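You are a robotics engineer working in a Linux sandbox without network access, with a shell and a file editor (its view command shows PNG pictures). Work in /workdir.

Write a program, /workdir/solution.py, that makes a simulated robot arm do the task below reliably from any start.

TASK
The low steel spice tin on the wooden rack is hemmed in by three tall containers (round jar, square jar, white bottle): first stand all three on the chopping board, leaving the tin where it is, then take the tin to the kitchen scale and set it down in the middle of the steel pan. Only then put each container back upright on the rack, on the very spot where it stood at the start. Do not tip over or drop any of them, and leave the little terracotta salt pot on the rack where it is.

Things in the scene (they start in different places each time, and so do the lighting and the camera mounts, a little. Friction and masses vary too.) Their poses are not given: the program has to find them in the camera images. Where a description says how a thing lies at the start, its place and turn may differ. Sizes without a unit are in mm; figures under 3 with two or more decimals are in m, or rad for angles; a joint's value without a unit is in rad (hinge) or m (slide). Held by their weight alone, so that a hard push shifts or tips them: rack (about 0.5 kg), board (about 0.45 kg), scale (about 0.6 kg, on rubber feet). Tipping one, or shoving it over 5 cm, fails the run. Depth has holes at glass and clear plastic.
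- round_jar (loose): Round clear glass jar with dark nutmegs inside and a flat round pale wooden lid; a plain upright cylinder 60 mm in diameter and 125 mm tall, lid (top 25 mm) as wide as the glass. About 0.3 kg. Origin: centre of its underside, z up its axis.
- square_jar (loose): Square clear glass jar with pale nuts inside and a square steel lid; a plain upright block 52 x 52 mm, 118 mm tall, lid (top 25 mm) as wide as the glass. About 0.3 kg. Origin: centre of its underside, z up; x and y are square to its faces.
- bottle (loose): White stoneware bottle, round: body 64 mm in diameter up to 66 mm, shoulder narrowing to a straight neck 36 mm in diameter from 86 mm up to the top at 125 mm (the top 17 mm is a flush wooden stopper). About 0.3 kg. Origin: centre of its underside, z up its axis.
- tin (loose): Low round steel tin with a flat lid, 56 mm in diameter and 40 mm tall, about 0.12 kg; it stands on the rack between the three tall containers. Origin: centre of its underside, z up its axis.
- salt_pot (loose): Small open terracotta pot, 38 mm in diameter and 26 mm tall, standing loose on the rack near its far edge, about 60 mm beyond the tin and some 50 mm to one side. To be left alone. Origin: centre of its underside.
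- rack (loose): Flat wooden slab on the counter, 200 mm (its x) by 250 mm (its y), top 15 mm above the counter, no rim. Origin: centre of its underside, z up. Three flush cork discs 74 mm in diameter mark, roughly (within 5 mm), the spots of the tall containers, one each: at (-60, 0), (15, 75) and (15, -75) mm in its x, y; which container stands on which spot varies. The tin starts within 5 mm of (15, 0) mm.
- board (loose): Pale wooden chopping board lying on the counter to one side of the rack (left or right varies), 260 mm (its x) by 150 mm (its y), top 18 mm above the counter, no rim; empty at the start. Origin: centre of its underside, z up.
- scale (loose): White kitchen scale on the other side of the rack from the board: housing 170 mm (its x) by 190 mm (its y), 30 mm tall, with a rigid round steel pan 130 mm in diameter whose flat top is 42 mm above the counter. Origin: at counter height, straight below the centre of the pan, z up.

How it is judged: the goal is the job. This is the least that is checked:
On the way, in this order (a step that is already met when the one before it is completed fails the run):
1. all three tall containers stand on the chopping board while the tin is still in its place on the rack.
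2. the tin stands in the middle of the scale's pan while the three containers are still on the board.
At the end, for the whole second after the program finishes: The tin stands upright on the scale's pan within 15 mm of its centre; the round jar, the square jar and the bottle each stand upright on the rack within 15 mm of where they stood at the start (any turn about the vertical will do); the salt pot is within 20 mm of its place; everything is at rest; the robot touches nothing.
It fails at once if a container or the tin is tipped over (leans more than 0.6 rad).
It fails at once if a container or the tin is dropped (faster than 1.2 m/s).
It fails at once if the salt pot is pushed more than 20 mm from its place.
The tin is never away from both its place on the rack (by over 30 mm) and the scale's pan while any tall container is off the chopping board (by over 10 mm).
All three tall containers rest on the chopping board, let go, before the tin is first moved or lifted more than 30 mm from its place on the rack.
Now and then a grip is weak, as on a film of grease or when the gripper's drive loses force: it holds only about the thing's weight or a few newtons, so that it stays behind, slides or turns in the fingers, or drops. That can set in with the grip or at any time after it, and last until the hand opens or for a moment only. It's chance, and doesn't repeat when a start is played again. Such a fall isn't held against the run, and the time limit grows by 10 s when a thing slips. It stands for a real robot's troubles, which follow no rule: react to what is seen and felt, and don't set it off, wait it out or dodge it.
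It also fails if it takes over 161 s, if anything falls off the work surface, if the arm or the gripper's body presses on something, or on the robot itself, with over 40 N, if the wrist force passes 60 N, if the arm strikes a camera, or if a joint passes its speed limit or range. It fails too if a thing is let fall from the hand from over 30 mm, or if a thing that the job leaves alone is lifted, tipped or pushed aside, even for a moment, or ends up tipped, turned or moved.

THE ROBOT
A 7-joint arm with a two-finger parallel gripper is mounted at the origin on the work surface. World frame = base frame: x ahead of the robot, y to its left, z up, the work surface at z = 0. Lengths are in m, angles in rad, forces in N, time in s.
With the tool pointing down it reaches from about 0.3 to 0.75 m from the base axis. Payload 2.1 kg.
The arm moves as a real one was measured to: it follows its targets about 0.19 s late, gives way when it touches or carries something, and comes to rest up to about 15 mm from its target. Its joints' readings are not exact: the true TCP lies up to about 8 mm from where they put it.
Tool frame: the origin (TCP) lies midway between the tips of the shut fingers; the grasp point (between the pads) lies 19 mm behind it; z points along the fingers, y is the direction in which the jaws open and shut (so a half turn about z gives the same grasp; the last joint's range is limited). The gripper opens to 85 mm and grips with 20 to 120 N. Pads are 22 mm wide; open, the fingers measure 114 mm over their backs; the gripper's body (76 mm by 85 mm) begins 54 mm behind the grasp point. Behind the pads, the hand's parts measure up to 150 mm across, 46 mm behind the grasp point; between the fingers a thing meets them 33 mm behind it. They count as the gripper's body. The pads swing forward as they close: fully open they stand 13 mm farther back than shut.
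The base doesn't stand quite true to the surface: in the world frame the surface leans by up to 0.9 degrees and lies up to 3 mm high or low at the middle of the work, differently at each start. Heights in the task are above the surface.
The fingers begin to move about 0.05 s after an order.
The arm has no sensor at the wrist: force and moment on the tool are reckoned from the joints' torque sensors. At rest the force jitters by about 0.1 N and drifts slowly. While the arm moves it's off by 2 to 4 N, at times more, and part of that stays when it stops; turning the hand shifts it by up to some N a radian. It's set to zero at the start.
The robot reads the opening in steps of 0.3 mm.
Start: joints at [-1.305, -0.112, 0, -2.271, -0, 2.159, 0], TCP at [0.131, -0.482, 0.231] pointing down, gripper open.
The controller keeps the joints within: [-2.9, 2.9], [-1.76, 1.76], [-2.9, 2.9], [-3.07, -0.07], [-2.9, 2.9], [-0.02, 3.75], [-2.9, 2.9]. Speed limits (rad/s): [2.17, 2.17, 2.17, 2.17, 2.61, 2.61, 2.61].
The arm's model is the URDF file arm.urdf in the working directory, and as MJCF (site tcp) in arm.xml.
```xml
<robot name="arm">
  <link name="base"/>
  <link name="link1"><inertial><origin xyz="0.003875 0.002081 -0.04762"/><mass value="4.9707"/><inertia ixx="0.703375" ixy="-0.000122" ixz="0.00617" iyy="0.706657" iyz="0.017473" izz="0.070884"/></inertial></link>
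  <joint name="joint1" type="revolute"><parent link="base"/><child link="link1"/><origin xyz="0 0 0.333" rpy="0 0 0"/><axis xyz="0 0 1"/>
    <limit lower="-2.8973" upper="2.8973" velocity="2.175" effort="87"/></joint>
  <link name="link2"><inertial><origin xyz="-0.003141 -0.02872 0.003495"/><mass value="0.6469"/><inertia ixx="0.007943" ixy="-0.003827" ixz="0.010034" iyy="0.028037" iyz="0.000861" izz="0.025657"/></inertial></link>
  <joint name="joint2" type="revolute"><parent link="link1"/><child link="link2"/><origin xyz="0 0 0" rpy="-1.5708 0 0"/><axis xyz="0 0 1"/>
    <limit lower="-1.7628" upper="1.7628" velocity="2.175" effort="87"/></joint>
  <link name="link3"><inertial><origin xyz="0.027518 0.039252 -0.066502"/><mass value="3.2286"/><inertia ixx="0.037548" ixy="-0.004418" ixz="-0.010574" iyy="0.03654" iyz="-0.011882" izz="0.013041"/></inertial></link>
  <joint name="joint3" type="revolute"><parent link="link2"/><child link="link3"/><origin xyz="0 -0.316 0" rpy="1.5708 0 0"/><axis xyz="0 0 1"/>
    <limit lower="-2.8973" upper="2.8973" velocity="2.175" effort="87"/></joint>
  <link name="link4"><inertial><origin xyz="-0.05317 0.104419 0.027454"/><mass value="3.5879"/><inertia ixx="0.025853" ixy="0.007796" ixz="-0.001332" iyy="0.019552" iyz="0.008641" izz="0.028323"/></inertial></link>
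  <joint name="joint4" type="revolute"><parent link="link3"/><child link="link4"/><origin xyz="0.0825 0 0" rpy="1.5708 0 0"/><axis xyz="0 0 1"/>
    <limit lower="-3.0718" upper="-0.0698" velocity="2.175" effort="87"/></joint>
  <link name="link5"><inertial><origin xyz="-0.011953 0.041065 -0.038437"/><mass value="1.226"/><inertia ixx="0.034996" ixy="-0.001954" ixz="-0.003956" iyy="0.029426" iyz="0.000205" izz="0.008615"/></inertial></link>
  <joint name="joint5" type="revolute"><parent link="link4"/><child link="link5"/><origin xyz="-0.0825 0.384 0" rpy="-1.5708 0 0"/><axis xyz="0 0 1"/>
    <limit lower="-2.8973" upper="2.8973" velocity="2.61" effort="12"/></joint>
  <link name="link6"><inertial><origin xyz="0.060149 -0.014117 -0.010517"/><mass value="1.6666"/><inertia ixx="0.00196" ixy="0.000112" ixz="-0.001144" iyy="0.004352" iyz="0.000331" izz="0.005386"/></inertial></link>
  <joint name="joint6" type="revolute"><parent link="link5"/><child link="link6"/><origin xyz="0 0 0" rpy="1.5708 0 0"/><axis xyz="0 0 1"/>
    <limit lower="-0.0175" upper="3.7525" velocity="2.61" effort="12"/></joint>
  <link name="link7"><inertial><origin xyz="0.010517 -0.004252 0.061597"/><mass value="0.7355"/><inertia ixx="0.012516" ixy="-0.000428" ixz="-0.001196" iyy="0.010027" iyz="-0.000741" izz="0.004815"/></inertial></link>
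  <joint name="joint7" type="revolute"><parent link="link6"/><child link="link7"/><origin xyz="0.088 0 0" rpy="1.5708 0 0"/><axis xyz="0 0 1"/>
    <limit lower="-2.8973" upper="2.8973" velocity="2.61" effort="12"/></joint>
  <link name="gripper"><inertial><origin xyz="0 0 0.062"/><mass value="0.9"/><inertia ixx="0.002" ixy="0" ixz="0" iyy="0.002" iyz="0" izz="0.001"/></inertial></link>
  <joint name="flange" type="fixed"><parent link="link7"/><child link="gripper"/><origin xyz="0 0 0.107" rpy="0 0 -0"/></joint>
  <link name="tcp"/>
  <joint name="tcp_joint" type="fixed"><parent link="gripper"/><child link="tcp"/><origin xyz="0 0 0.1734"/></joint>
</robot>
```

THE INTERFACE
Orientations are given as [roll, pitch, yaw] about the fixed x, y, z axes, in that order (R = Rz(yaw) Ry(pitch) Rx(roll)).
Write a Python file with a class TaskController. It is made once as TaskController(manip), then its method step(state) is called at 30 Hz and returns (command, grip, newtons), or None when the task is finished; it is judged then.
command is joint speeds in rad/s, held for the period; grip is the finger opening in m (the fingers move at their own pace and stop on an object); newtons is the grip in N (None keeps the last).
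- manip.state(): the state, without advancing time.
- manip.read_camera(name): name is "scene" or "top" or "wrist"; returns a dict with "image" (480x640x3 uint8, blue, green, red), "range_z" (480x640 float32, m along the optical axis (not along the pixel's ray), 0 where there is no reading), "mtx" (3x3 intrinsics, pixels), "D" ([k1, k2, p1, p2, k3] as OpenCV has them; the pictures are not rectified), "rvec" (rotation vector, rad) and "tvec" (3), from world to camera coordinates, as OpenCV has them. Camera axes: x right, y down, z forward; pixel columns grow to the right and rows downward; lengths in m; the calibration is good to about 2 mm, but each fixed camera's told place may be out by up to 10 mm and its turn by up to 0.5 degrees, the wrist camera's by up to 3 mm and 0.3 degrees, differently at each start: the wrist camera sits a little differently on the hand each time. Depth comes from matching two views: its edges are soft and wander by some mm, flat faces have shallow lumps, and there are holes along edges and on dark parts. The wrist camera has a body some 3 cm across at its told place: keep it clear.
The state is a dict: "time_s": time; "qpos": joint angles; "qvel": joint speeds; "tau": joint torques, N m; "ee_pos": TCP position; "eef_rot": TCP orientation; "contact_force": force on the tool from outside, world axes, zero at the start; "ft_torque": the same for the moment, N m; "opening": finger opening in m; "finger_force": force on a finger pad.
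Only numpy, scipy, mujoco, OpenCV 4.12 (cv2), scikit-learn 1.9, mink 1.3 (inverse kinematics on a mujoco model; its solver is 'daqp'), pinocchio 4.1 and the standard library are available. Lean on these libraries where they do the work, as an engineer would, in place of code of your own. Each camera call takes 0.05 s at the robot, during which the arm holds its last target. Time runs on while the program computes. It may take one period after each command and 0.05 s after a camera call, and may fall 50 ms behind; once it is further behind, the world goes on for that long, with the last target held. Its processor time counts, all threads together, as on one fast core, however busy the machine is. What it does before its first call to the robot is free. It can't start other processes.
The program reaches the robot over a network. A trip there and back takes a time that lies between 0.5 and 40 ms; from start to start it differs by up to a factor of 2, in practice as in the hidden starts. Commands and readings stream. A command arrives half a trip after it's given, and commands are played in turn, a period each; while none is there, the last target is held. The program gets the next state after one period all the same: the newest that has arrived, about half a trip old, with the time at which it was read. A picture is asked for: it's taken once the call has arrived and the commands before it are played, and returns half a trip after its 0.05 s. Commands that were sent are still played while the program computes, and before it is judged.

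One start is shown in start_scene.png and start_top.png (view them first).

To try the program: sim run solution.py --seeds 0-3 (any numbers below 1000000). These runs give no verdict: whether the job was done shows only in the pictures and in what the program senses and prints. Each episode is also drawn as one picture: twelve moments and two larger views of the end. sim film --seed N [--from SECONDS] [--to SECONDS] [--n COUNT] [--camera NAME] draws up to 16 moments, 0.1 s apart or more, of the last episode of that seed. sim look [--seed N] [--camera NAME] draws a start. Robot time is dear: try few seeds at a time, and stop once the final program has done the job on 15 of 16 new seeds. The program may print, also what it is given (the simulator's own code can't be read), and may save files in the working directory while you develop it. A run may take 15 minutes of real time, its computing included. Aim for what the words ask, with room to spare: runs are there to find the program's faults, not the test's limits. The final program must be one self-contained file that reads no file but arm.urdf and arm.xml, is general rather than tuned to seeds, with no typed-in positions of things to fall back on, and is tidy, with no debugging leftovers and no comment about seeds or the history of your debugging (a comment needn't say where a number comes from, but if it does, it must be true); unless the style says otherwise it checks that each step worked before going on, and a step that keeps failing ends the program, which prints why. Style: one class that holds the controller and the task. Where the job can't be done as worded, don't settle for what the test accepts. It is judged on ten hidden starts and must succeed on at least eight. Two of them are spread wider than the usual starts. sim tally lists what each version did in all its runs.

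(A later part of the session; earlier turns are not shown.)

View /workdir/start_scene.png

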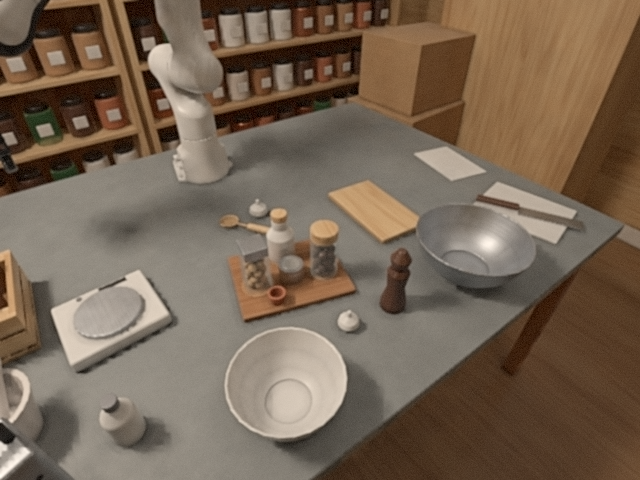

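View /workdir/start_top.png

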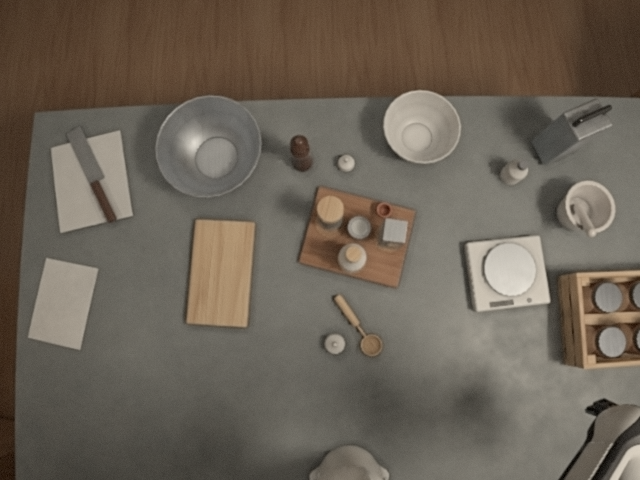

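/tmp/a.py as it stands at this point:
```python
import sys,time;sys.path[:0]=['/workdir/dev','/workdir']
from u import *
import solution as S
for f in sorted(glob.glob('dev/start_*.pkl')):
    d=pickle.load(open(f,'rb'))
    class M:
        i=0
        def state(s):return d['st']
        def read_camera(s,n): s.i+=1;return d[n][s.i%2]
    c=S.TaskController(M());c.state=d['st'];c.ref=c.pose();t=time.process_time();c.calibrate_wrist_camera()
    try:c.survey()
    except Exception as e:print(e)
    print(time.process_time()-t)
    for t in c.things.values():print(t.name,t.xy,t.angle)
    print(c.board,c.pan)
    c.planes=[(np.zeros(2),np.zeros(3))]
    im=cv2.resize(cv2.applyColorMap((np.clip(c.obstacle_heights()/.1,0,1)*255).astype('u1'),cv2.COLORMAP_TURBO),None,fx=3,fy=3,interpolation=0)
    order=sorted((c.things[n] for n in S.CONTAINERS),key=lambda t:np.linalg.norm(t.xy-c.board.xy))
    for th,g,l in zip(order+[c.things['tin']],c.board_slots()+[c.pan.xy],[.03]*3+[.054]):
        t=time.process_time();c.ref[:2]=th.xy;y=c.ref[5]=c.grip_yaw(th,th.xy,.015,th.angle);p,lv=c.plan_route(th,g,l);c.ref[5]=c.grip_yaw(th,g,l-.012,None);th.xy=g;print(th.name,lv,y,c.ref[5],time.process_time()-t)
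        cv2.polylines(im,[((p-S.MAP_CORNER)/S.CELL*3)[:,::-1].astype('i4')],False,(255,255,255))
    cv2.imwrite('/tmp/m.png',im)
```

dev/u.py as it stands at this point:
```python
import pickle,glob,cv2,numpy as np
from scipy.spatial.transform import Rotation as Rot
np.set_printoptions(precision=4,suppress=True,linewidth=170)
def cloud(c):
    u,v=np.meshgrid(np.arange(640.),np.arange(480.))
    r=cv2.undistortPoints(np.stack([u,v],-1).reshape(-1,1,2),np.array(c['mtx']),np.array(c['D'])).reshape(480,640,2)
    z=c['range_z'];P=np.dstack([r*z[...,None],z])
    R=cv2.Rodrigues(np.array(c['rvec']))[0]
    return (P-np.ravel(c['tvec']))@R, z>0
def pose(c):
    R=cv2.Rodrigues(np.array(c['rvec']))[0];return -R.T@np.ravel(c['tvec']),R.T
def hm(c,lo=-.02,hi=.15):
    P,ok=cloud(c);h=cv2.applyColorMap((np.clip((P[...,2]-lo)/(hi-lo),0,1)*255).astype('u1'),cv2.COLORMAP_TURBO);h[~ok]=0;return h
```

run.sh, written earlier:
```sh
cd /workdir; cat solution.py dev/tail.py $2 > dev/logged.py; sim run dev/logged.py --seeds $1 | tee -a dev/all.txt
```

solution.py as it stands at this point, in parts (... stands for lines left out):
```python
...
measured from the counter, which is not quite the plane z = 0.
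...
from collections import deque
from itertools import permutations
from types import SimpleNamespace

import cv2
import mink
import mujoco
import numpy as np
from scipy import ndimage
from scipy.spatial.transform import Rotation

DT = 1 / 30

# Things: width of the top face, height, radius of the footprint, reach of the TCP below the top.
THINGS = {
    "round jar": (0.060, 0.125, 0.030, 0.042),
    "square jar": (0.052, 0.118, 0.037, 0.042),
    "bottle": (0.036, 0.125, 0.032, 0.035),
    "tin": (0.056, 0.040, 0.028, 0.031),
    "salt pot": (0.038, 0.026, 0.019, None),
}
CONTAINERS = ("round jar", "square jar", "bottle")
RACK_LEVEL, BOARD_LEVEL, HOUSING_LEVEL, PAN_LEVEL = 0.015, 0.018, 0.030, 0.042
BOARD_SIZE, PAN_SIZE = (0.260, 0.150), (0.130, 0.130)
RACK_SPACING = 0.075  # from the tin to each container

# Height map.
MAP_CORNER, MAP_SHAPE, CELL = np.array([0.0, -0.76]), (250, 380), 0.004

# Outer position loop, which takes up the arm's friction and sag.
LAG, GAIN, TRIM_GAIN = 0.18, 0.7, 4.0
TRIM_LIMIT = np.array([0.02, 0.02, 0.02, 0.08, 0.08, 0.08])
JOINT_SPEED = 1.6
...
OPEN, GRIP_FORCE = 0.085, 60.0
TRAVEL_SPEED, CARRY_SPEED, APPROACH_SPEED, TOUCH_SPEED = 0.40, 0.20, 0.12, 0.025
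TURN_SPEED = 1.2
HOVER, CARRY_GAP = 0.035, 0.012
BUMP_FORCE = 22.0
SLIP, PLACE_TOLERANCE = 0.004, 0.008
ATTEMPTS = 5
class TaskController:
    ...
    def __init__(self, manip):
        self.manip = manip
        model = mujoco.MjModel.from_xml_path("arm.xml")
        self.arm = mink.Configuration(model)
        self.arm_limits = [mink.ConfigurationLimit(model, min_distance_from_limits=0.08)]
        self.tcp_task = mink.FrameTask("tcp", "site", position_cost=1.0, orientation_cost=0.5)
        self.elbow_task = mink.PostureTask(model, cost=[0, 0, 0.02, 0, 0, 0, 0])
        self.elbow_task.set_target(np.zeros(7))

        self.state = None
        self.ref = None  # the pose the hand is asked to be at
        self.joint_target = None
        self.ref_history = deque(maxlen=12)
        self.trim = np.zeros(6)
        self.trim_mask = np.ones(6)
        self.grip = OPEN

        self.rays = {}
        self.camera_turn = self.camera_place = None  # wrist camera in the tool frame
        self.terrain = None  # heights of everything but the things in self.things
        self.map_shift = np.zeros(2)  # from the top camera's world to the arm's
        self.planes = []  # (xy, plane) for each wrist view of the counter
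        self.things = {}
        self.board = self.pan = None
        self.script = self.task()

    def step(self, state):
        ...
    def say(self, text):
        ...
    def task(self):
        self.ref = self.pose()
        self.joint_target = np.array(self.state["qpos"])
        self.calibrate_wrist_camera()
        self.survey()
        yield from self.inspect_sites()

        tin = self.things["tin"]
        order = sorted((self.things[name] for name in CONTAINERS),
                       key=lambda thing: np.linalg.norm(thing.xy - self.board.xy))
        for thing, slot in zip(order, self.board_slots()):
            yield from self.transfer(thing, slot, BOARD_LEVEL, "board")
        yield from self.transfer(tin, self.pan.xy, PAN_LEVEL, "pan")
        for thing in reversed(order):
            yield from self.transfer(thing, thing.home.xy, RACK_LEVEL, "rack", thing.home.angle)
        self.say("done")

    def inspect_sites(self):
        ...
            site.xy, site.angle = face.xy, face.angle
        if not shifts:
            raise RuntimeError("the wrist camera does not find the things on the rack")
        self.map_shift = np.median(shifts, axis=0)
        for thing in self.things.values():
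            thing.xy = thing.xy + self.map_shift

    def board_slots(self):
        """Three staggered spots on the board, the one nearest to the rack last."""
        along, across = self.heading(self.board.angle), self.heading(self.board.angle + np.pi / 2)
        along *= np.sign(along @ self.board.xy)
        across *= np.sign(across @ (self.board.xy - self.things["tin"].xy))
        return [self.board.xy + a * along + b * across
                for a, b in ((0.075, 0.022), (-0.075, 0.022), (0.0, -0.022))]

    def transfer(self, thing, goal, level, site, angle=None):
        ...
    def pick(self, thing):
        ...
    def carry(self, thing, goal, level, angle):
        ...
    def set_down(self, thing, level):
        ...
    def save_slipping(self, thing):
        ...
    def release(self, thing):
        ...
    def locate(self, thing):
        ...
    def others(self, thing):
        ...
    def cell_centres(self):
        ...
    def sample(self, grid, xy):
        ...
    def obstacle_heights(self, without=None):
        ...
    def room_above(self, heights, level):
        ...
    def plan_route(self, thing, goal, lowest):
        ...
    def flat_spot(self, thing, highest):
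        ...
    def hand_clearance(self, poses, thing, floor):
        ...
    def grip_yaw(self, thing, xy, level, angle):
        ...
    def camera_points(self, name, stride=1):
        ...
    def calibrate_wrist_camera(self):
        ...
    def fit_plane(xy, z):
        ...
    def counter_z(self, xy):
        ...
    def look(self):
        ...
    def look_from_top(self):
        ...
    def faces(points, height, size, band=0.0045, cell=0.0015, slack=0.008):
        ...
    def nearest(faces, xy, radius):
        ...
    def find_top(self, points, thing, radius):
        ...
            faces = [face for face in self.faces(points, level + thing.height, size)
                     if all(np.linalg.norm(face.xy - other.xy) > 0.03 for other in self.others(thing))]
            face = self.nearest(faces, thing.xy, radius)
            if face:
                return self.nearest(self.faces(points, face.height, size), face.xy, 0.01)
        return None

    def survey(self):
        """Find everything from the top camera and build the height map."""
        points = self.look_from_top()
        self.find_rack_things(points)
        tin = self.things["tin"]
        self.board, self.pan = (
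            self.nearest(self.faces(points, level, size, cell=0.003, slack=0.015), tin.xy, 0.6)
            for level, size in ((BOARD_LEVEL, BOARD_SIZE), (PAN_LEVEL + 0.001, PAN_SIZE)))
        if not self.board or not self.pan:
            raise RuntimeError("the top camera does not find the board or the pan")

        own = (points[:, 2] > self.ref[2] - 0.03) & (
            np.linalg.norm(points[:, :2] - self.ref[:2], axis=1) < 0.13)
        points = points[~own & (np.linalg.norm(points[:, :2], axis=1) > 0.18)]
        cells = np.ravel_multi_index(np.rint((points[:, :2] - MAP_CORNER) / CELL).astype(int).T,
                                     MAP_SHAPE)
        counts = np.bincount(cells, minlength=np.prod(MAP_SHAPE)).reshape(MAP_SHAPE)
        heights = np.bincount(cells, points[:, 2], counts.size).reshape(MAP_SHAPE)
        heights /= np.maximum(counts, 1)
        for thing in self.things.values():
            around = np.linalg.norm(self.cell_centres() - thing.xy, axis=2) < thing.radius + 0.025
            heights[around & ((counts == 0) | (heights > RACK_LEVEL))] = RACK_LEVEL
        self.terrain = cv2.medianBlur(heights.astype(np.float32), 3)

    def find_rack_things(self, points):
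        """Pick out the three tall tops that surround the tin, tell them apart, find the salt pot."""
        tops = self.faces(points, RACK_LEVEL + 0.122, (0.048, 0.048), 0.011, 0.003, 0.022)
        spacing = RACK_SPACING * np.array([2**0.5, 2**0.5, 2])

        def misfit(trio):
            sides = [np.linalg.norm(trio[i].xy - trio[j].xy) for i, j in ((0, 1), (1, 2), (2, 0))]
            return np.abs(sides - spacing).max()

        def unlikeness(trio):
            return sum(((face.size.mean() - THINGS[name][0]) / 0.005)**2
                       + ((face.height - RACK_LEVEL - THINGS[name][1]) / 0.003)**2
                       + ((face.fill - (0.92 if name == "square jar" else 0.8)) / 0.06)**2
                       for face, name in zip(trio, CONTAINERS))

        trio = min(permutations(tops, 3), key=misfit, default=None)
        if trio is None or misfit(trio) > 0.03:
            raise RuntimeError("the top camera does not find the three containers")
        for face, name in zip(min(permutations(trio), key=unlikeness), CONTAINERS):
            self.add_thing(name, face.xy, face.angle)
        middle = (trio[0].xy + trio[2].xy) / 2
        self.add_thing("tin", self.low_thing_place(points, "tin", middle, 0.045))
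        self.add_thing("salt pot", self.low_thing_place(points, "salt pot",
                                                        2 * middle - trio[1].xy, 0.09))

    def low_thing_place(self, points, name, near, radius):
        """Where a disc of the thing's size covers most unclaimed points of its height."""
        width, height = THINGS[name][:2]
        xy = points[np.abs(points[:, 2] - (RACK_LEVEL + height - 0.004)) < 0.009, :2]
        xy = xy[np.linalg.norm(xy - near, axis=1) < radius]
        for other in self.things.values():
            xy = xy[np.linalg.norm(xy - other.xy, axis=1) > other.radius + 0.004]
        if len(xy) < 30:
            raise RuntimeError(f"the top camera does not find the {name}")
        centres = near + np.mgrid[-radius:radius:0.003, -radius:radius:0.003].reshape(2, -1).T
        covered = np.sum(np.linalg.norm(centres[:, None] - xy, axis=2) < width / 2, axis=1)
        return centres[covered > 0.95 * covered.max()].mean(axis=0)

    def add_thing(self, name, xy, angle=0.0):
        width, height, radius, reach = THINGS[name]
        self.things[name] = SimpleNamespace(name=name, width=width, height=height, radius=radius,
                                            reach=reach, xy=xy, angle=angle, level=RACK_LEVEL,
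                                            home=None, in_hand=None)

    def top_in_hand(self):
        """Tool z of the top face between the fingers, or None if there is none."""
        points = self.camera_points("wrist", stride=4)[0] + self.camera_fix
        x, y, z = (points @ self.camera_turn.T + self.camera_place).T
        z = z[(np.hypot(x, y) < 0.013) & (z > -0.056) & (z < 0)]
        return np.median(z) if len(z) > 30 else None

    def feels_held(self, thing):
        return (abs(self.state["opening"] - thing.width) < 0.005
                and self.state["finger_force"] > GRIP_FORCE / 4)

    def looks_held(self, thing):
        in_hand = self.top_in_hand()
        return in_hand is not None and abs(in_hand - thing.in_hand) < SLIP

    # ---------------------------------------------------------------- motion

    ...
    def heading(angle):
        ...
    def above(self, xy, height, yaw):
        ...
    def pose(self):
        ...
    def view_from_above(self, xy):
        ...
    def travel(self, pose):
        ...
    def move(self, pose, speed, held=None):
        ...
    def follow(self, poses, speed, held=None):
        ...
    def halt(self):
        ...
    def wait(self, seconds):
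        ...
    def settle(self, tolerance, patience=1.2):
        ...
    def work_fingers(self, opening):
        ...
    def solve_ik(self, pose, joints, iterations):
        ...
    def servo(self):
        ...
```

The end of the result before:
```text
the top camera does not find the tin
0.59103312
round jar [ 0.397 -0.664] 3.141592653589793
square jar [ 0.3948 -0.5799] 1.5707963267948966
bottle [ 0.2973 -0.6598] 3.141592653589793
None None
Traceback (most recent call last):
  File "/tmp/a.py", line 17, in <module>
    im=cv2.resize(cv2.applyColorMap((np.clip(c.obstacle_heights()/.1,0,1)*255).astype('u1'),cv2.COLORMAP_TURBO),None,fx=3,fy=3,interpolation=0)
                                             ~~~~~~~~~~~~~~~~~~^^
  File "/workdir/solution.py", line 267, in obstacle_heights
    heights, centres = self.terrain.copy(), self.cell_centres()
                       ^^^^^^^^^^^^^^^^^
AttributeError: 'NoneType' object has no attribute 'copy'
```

```bash
cd /workdir; python - <<'E'
s=open('solution.py').read()
s=s.replace('''        trio = min(permutations(tops, 3), key=misfit, default=None)
        if trio is None or misfit(trio) > 0.03:
''','''        def rack_evidence(trio):
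            away = np.linalg.norm(few[:, :2] - (trio[0].xy + trio[2].xy) / 2, axis=1)
            slab = (away < 0.1) & (np.abs(few[:, 2] - RACK_LEVEL) < 0.005)
            lid = (away < 0.035) & (np.abs(few[:, 2] - RACK_LEVEL - THINGS["tin"][1]) < 0.005)
            return slab.sum() * lid.sum()

        few = points[::10]
        trio = max((trio for trio in permutations(tops, 3) if misfit(trio) < 0.03),
                   key=rack_evidence, default=None)
        if trio is None or not rack_evidence(trio):
''')
open('solution.py','w').write(s)
E
python /tmp/a.py
```

View /tmp/m.png

```text
the top camera does not find the tin
0.5908009460000001
round jar [ 0.397 -0.664] 3.141592653589793
square jar [ 0.3948 -0.5799] 1.5707963267948966
bottle [ 0.2973 -0.6598] 3.141592653589793
None None
Traceback (most recent call last):
  File "/tmp/a.py", line 17, in <module>
    im=cv2.resize(cv2.applyColorMap((np.clip(c.obstacle_heights()/.1,0,1)*255).astype('u1'),cv2.COLORMAP_TURBO),None,fx=3,fy=3,interpolation=0)
                                             ~~~~~~~~~~~~~~~~~~^^
  File "/workdir/solution.py", line 267, in obstacle_heights
    heights, centres = self.terrain.copy(), self.cell_centres()
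                       ^^^^^^^^^^^^^^^^^
AttributeError: 'NoneType' object has no attribute 'copy'
```

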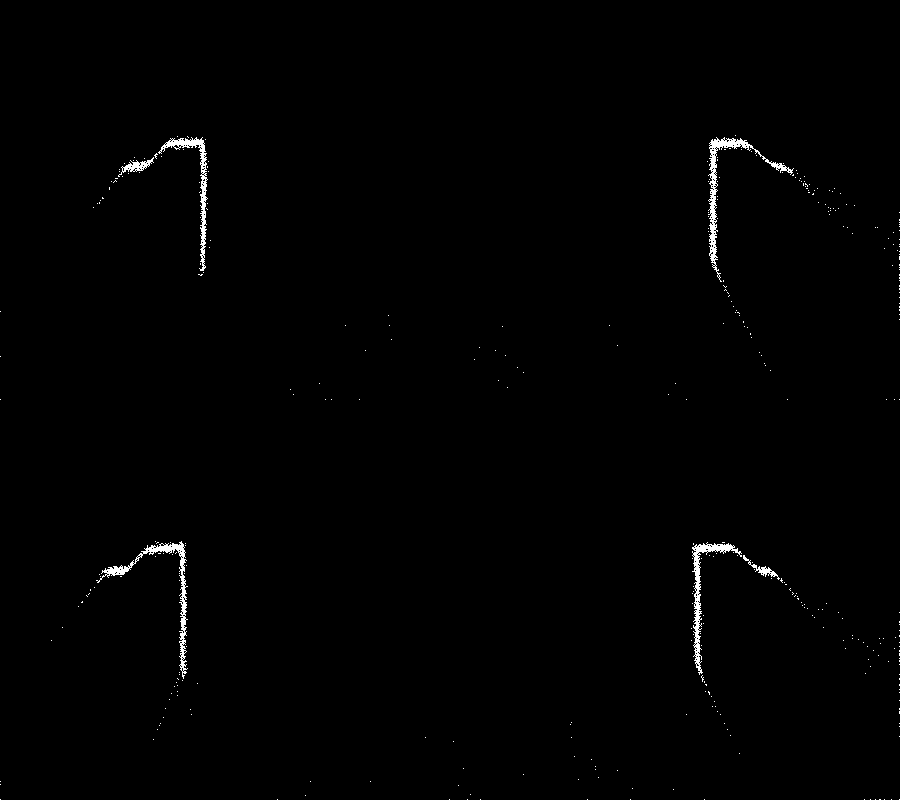

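```bash
cd /workdir; grep -n "rack_evidence" solution.py; cat > /tmp/b.py <<'E'
import sys,time;sys.path[:0]=['/workdir/dev','/workdir']
from u import *
import solution as S
for f in sorted(glob.glob('dev/start_*.pkl')):
    d=pickle.load(open(f,'rb'))
    class M:
        i=0
        def state(s):return d['st']
        def read_camera(s,n): s.i+=1;return d[n][s.i%2]
    c=S.TaskController(M());c.state=d['st'];p=c.look_from_top()
    for a in c.faces(p,.137,(.048,.048),.011,.003,.04):print(a)
    print()
E
python /tmp/b.py
```

```text
495:        def rack_evidence(trio):
503:                   key=rack_evidence, default=None)
504:        if trio is None or not rack_evidence(trio):
namespace(xy=array([0.5462, 0.1725]), size=array([0.06 , 0.054]), fill=np.float64(0.7833333333333333), angle=np.float64(1.5707963267948966), height=np.float64(0.13837261744808016))
namespace(xy=array([0.7804, 0.0857]), size=array([0.046 , 0.0349]), fill=np.float64(0.4764679554222615), angle=np.float64(3.0419239829516322), height=np.float64(0.14127980814608107))
namespace(xy=array([0.4598, 0.0604]), size=array([0.051 , 0.0443]), fill=np.float64(0.8532696671031939), angle=np.float64(0.46364759064071176), height=np.float64(0.13242714120470694))
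namespace(xy=array([0.5507, 0.0099]), size=array([0.033, 0.03 ]), fill=np.float64(0.7818181818181819), angle=np.float64(3.141592653589793), height=np.float64(0.13774750307167533))
namespace(xy=array([ 0.5479, -0.5552]), size=array([0.021, 0.018]), fill=np.float64(0.7857142857142857), angle=np.float64(3.141592653589793), height=np.float64(0.13321491659328952))
namespace(xy=array([ 0.3948, -0.5799]), size=array([0.069, 0.057]), fill=np.float64(0.8455377574370709), angle=np.float64(1.5707963267948966), height=np.float64(0.13540283442666493))
namespace(xy=array([ 0.2976, -0.5789]), size=array([0.072, 0.066]), fill=np.float64(0.7727272727272727), angle=np.float64(1.5707963267948966), height=np.float64(0.13563769005055384))
namespace(xy=array([ 0.2973, -0.6598]), size=array([0.066, 0.042]), fill=np.float64(0.7418831168831169), angle=np.float64(3.141592653589793), height=np.float64(0.13533267000206523))
namespace(xy=array([ 0.397, -0.664]), size=array([0.063, 0.051]), fill=np.float64(0.7871148459383753), angle=np.float64(3.141592653589793), height=np.float64(0.13548156461486646))

namespace(xy=array([0.5343, 0.0284]), size=array([0.033, 0.033]), fill=np.float64(0.7892561983471075), angle=np.float64(1.5707963267948966), height=np.float64(0.1392026546069871))
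namespace(xy=array([ 0.4374, -0.0174]), size=array([0.057, 0.054]), fill=np.float64(0.7631578947368421), angle=np.float64(3.141592653589793), height=np.float64(0.13881935311730736))
namespace(xy=array([ 0.4873, -0.1115]), size=array([0.0522, 0.0487]), fill=np.float64(0.8530408216045365), angle=np.float64(1.0121970231492585), height=np.float64(0.13229481544388513))
namespace(xy=array([ 0.555 , -0.5715]), size=array([0.0215, 0.0161]), fill=np.float64(0.7291667651146045), angle=np.float64(2.677945096238595), height=np.float64(0.1336414861570817))
namespace(xy=array([ 0.3037, -0.591 ]), size=array([0.0713, 0.0689]), fill=np.float64(0.7708236104023778), angle=np.float64(1.8370483701338471), height=np.float64(0.13600953525698833))
namespace(xy=array([ 0.4025, -0.5917]), size=array([0.0745, 0.0651]), fill=np.float64(0.7655566882536239), angle=np.float64(1.789465271463238), height=np.float64(0.13495544885330532))
namespace(xy=array([ 0.3046, -0.6685]), size=array([0.0615, 0.0346]), fill=np.float64(0.7523434469369276), angle=np.float64(3.0419239829516322), height=np.float64(0.13433205284193034))
namespace(xy=array([ 0.4014, -0.6725]), size=array([0.06 , 0.042]), fill=np.float64(0.7785714285714286), angle=np.float64(3.141592653589793), height=np.float64(0.13626827668080563))
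```

```bash
cd /workdir; for s in 7 8 9 10 11 12; do sim look --seed $s --camera top; done; python -c "
import cv2,numpy as np,glob,re
F=sorted(glob.glob('pics/look_*.png'),key=lambda f:int(re.findall(r'\d+',f)[0]));F.remove('pics/look_7.png')
I=[cv2.resize(cv2.imread(f)[140:340,230:450],None,fx=2.2,fy=2.2,interpolation=cv2.INTER_CUBIC) for f in F]
cv2.imwrite('/tmp/m.png',np.vstack([np.hstack(I[i:i+4]) for i in(0,4,8)]))"
```

View /tmp/m.png

```text
picture: /workdir/pics/look_8.png
picture: /workdir/pics/look_9.png
picture: /workdir/pics/look_10.png
picture: /workdir/pics/look_11.png
picture: /workdir/pics/look_12.png
picture: /workdir/pics/look_13.png
```

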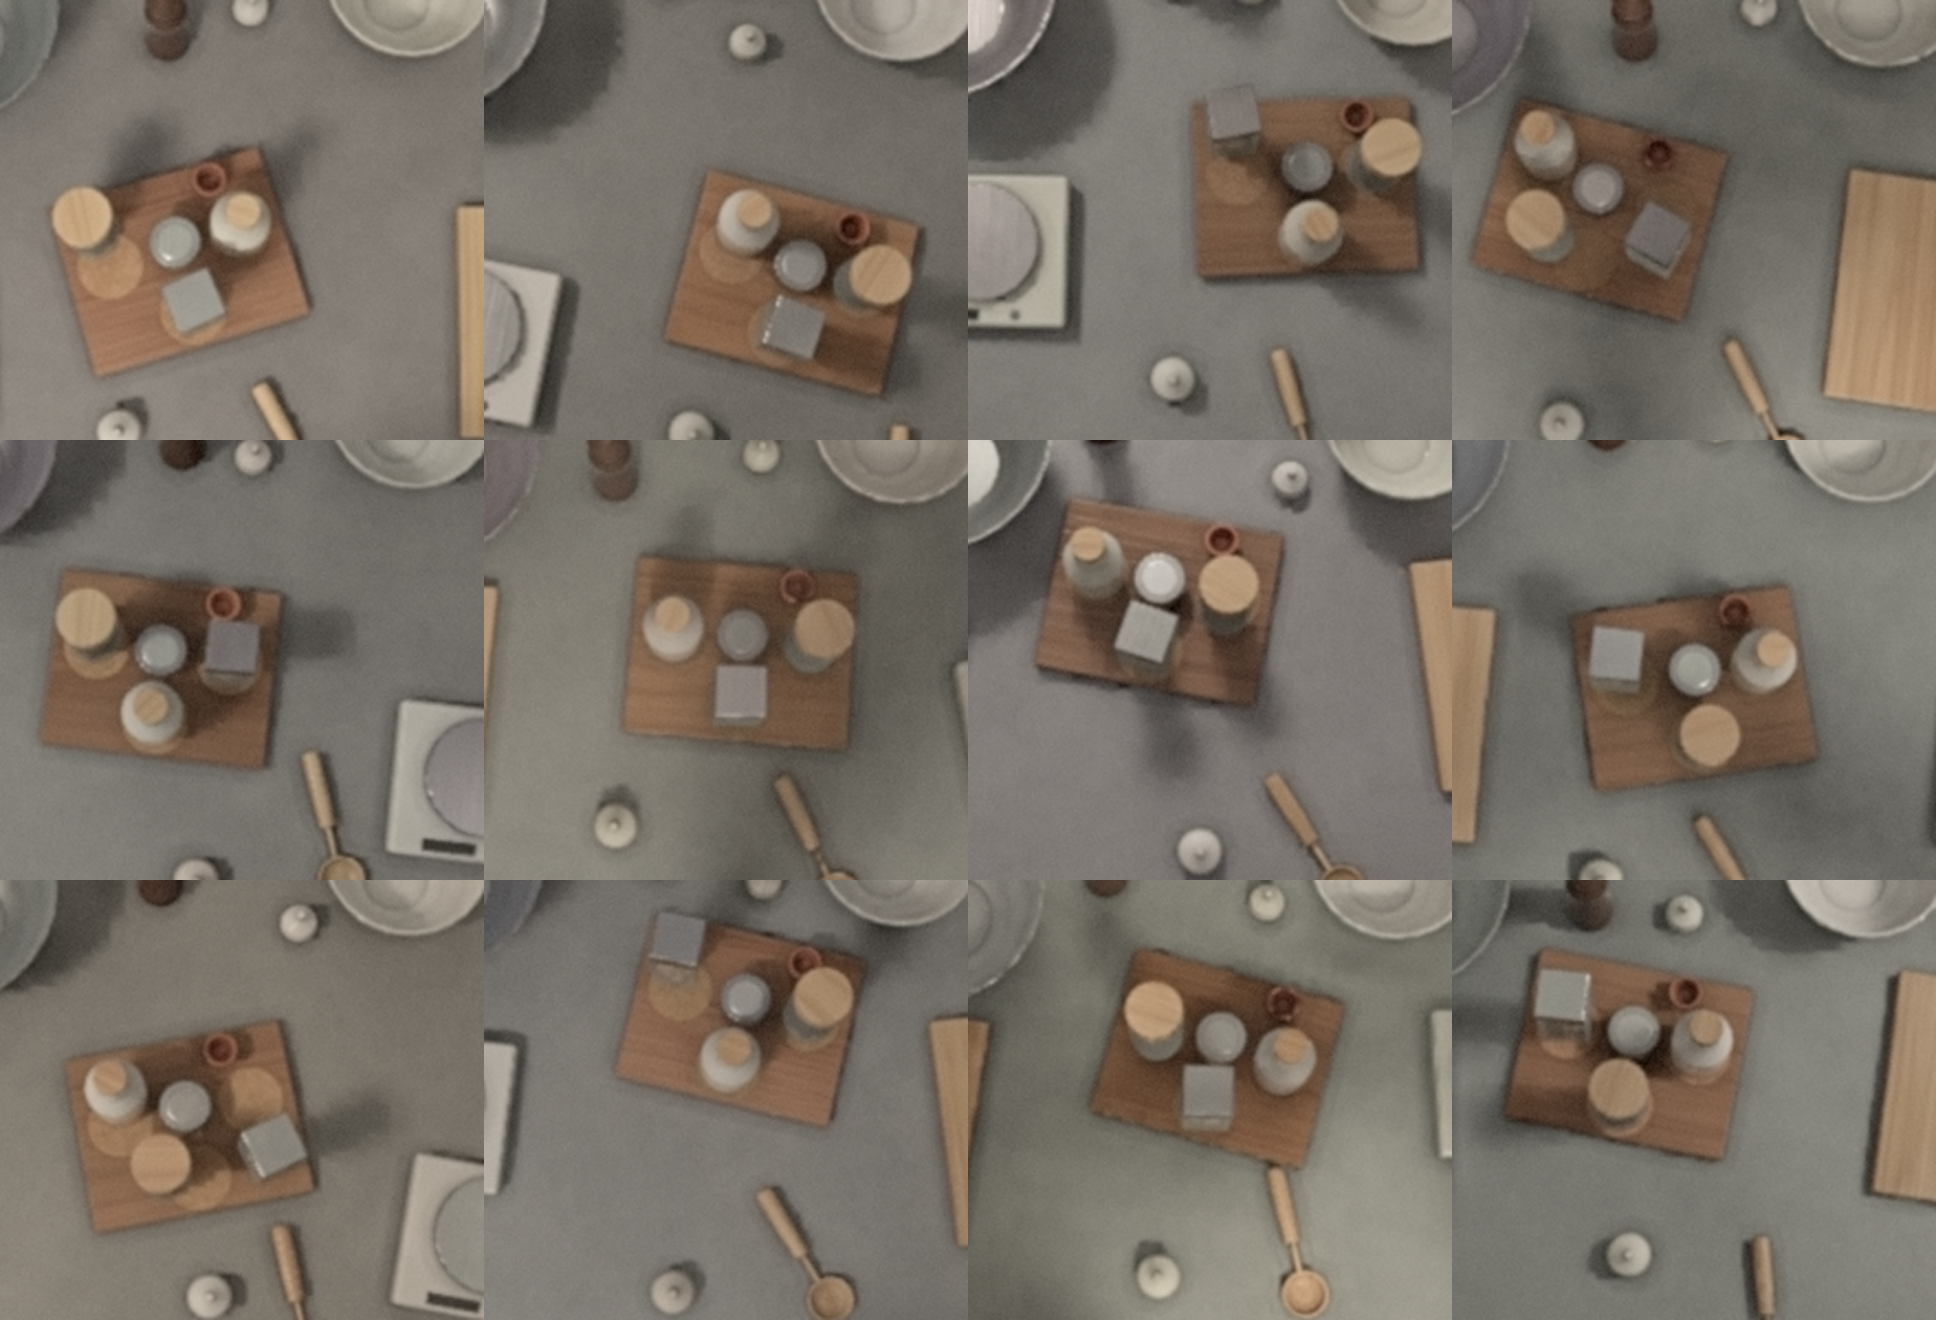

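```bash
cd /workdir; python - <<'E'
s=open('solution.py').read()
a=s.index('    def survey(self):');b=s.index('    def add_thing(')
s=s[:a]+'''    def survey(self):
        """Find everything from the top camera and build the height map."""
        points = self.look_from_top()
        hand = (points[:, 2] > self.ref[2] - 0.03) & (
            np.linalg.norm(points[:, :2] - self.ref[:2], axis=1) < 0.13)
        points = points[~hand & (np.linalg.norm(points[:, :2], axis=1) > BASE_RADIUS)]
        cells = np.ravel_multi_index(np.rint((points[:, :2] - MAP_CORNER) / CELL).astype(int).T,
                                     MAP_SHAPE)
        counts = np.bincount(cells, minlength=np.prod(MAP_SHAPE)).reshape(MAP_SHAPE)
        heights = np.bincount(cells, points[:, 2], counts.size).reshape(MAP_SHAPE)
        heights /= np.maximum(counts, 1)

        tops = self.faces(points, RACK_LEVEL + 0.122, (0.048, 0.048), 0.011, 0.003, 0.022)
        self.rack = self.find_rack(heights, counts > 0, tops)
        self.name_containers([top for top in tops if self.on_rack(top.xy)])
        for name in ("tin", "salt pot"):
            self.find_low_thing(points, name)
        self.board, self.pan = (
            self.nearest(self.faces(points, level, size, cell=0.003, slack=0.015), self.rack.xy, 0.7)
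            for level, size in ((BOARD_LEVEL, BOARD_SIZE), (PAN_LEVEL + 0.001, PAN_SIZE)))
        if not self.board or not self.pan:
            raise RuntimeError("the top camera does not find the board or the pan")

        centres = self.cell_centres()
        for thing in self.things.values():
            heights[np.linalg.norm(centres - thing.xy, axis=2) < thing.radius + 0.02] = 0
        heights[self.on_rack(centres)] = RACK_LEVEL
        self.terrain = cv2.medianBlur(heights.astype(np.float32), 3)

    def find_rack(self, heights, seen, tops):
        """The rectangle of the rack's size that best covers cells at its level and tall tops."""
        votes = (np.abs(heights - RACK_LEVEL) < 0.005) - 2.0 * (seen & (heights < RACK_LEVEL / 2))
        centres = self.cell_centres()
        for top in tops:
            votes[np.linalg.norm(centres - top.xy, axis=2) < 0.025] = 2
        offsets = CELL * (np.dstack(np.indices((83, 83))) - 41)
        fits = []
        for angle in np.radians(np.arange(0, 180, 3)):
            kernel = self.in_rectangle(offsets, angle, RACK_SIZE).astype(np.float32)
            scores = cv2.filter2D(votes.astype(np.float32), -1, kernel,
                                  borderType=cv2.BORDER_CONSTANT)
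            best = np.unravel_index(np.argmax(scores), MAP_SHAPE)
            fits.append(SimpleNamespace(score=scores[best], xy=centres[best], angle=angle))
        return max(fits, key=lambda fit: fit.score)

    def in_rectangle(self, offsets, angle, size):
        return ((np.abs(offsets @ self.heading(angle)) < size[0] / 2)
                & (np.abs(offsets @ self.heading(angle + np.pi / 2)) < size[1] / 2))

    def on_rack(self, xy):
        return self.in_rectangle(xy - self.rack.xy, self.rack.angle, RACK_SIZE)

    def name_containers(self, tops):
        """Tell the tall tops apart by their width, height and squareness."""
        def unlikeness(trio):
            return sum(((top.size.mean() - THINGS[name][0]) / 0.004)**2
                       + ((top.height - RACK_LEVEL - THINGS[name][1]) / 0.003)**2
                       + ((top.fill - (0.88 if name == "square jar" else 0.78)) / 0.05)**2
                       for top, name in zip(trio, CONTAINERS))

        if len(tops) < len(CONTAINERS):
            raise RuntimeError("the top camera does not find three containers on the rack")
        for top, name in zip(min(permutations(tops, 3), key=unlikeness), CONTAINERS):
            self.add_thing(name, top.xy, top.angle)

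    def find_low_thing(self, points, name):
        """Place a disc of the thing's size on the rack where it covers most points of its height."""
        width, height = THINGS[name][:2]
        xy = points[np.abs(points[:, 2] - (RACK_LEVEL + height - 0.004)) < 0.009, :2]
        xy = xy[self.on_rack(xy)]
        for other in self.things.values():
            xy = xy[np.linalg.norm(xy - other.xy, axis=1) > other.radius + 0.003]
        if len(xy) < 20:
            raise RuntimeError(f"the top camera does not find the {name}")
        centres = self.cell_centres()
        centres = centres[self.on_rack(centres)]
        covered = KDTree(xy).query_ball_point(centres, width / 2, return_length=True)
        self.add_thing(name, centres[covered > 0.9 * covered.max()].mean(axis=0))

'''+s[b:]
s=s.replace('''BOARD_SIZE, PAN_SIZE = (0.260, 0.150), (0.130, 0.130)
RACK_SPACING = 0.075  # from the tin to each container
''','''RACK_SIZE, BOARD_SIZE, PAN_SIZE = (0.250, 0.200), (0.260, 0.150), (0.130, 0.130)
BASE_RADIUS = 0.18
''').replace('from scipy.spatial.transform','from scipy.spatial import KDTree\nfrom scipy.spatial.transform').replace('self.board = self.pan = None','self.rack = self.board = self.pan = None')
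s=s.replace('''        order = sorted((self.things[name] for name in CONTAINERS),
                       key=lambda thing: np.linalg.norm(thing.xy - self.board.xy))
        for thing, slot in zip(order, self.board_slots()):
            yield from self.transfer(thing, slot, BOARD_LEVEL, "board")
''','''        waiting, order = set(CONTAINERS), []
        for slot in self.board_slots():
            thing = min((self.things[name] for name in waiting), key=self.pick_difficulty)
            yield from self.transfer(thing, slot, BOARD_LEVEL, "board")
            waiting.remove(thing.name)
            order.append(thing)
''')
s=s.replace('''    def board_slots(self):''','''    def pick_difficulty(self, thing):
        """Things near the board go first, unless their neighbours leave the fingers no room."""
        yaw = self.grip_yaw(thing, thing.xy, thing.level, thing.angle)
        pose = self.above(thing.xy, thing.level + thing.height - thing.reach, yaw)
        room = self.hand_clearance([pose], thing, thing.level)[0]
        return np.linalg.norm(thing.xy - self.board.xy) + 30 * max(0.012 - room, 0)

    def board_slots(self):''')
open('solution.py','w').write(s)
E
python /tmp/a.py
```

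```text
1.3428924699999998
round jar [0.5463 0.1723] 0.7853981633974483
square jar [0.4598 0.0601] 0.46364759064071176
bottle [0.5511 0.01  ] 3.141592653589793
tin [0.5325 0.0805] 0.0
salt pot [0.6027 0.0427] 0.0
namespace(xy=array([ 0.4371, -0.309 ]), size=array([0.258, 0.159]), fill=np.float64(0.9109258446687144), angle=np.float64(3.141592653589793), height=np.float64(0.01782074561876112)) namespace(xy=array([0.4252, 0.3893]), size=array([0.1279, 0.1223]), fill=np.float64(0.7969756194352204), angle=np.float64(0.8621699736685168), height=np.float64(0.04201994241597003))
bottle 0.03 -1.0430970173532426 -1.0430970173532426 0.05366602999999959
square jar 0.03 -1.1071487361541847 -1.1071487361541847 0.047281610000000196
round jar 0.03 -0.5835499605558859 -0.05995118495758711 0.04904294000000009
tin 0.054 -0.05995118495758711 -0.05995118495758711 0.04216270999999994
1.2645150900000002
round jar [ 0.4378 -0.0174] 3.141592653589793
square jar [ 0.4871 -0.1113] 1.1071487694436986
bottle [0.5344 0.0285] 1.5707963267948966
tin [ 0.5152 -0.038 ] 0.0
salt pot [ 0.554 -0.114] 0.0
namespace(xy=array([ 0.4094, -0.3517]), size=array([0.2608, 0.1562]), fill=np.float64(0.9084738514186101), angle=np.float64(0.08314123439356215), height=np.float64(0.017725135584855625)) namespace(xy=array([0.4307, 0.3359]), size=array([0.129, 0.129]), fill=np.float64(0.775013520822066), angle=np.float64(1.5707963267948966), height=np.float64(0.0420156315861581))
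square jar 0.03 -0.463647557351198 -0.463647557351198 0.04990481000000013
round jar 0.03 -0.463647557351198 -0.463647557351198 0.04626302999999954
bottle 0.03 -0.463647557351198 -0.2018481695520486 0.046255829999999776
tin 0.054 -0.2018481695520486 -0.2018481695520486 0.044743539999999804
```

View /tmp/m.png

```bash
cd /workdir; time bash dev/run.sh 0-1
```

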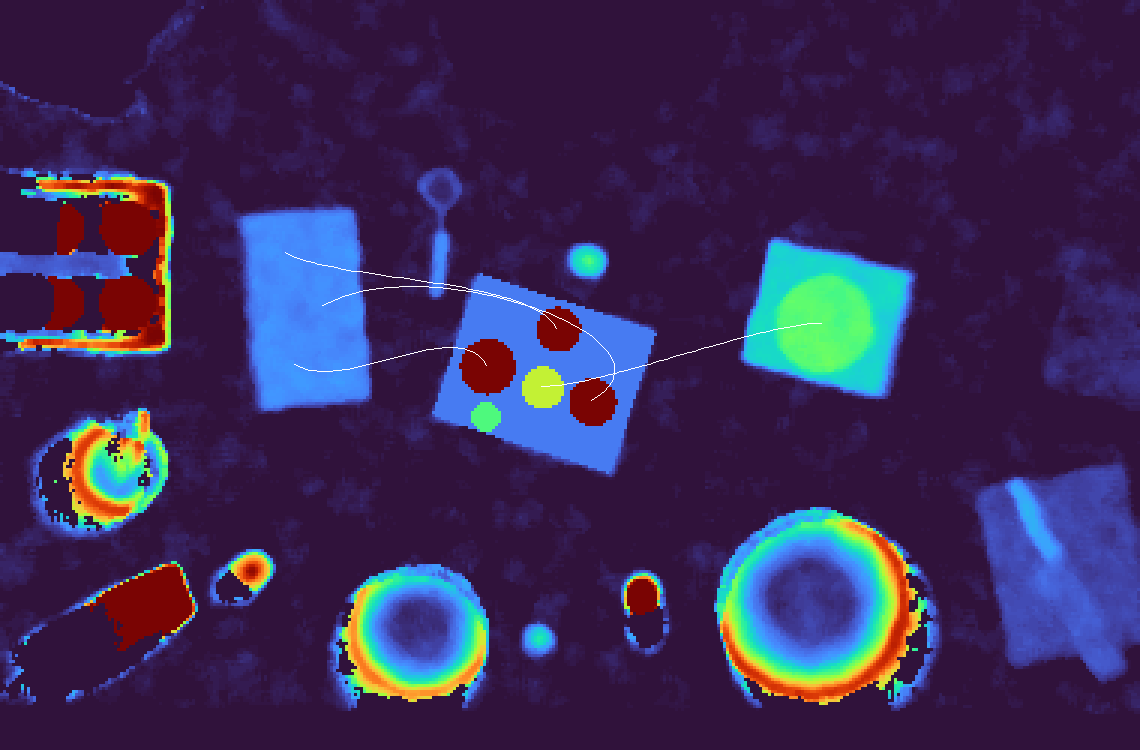

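```text
seed 0: ran (113.9 s, 1.14 s of it while the program computed)
  peaks (forces smoothed over 0.04 s; joint_speed as a share of its limit): {'wrist_N': 12.87, 'joint_speed': 0.52}
  printed:
    [ 21.8 s] square jar stands on the board, 2.6 mm from its spot
    [ 36.6 s] round jar stands on the board, 1.4 mm from its spot
    [ 52.4 s] bottle stands on the board, 0.9 mm from its spot
    [ 67.9 s] tin stands on the pan, 2.2 mm from its spot
    [ 83.7 s] bottle stands on the rack, 2.7 mm from its spot
    [ 98.7 s] round jar stands on the rack, 3.0 mm from its spot
    [112.5 s] square jar stands on the rack, 2.6 mm from its spot
    [112.5 s] done
    LOG 4a838
seed 1: ran (6.67 s, 0.56 s of it while the program computed)
  peaks (forces smoothed over 0.04 s; joint_speed as a share of its limit): {'wrist_N': 3.01, 'joint_speed': 0.49}
  printed:
    [  5.4 s] stopped: the wrist camera does not find the board or the pan
    LOG c109e
seed 0 drawn, picture: /workdir/pics/film_7_0.png
seed 1 drawn, picture: /workdir/pics/film_7_1.png
2 run

real	2m31.272s
user	0m0.034s
sys	0m0.017s
```

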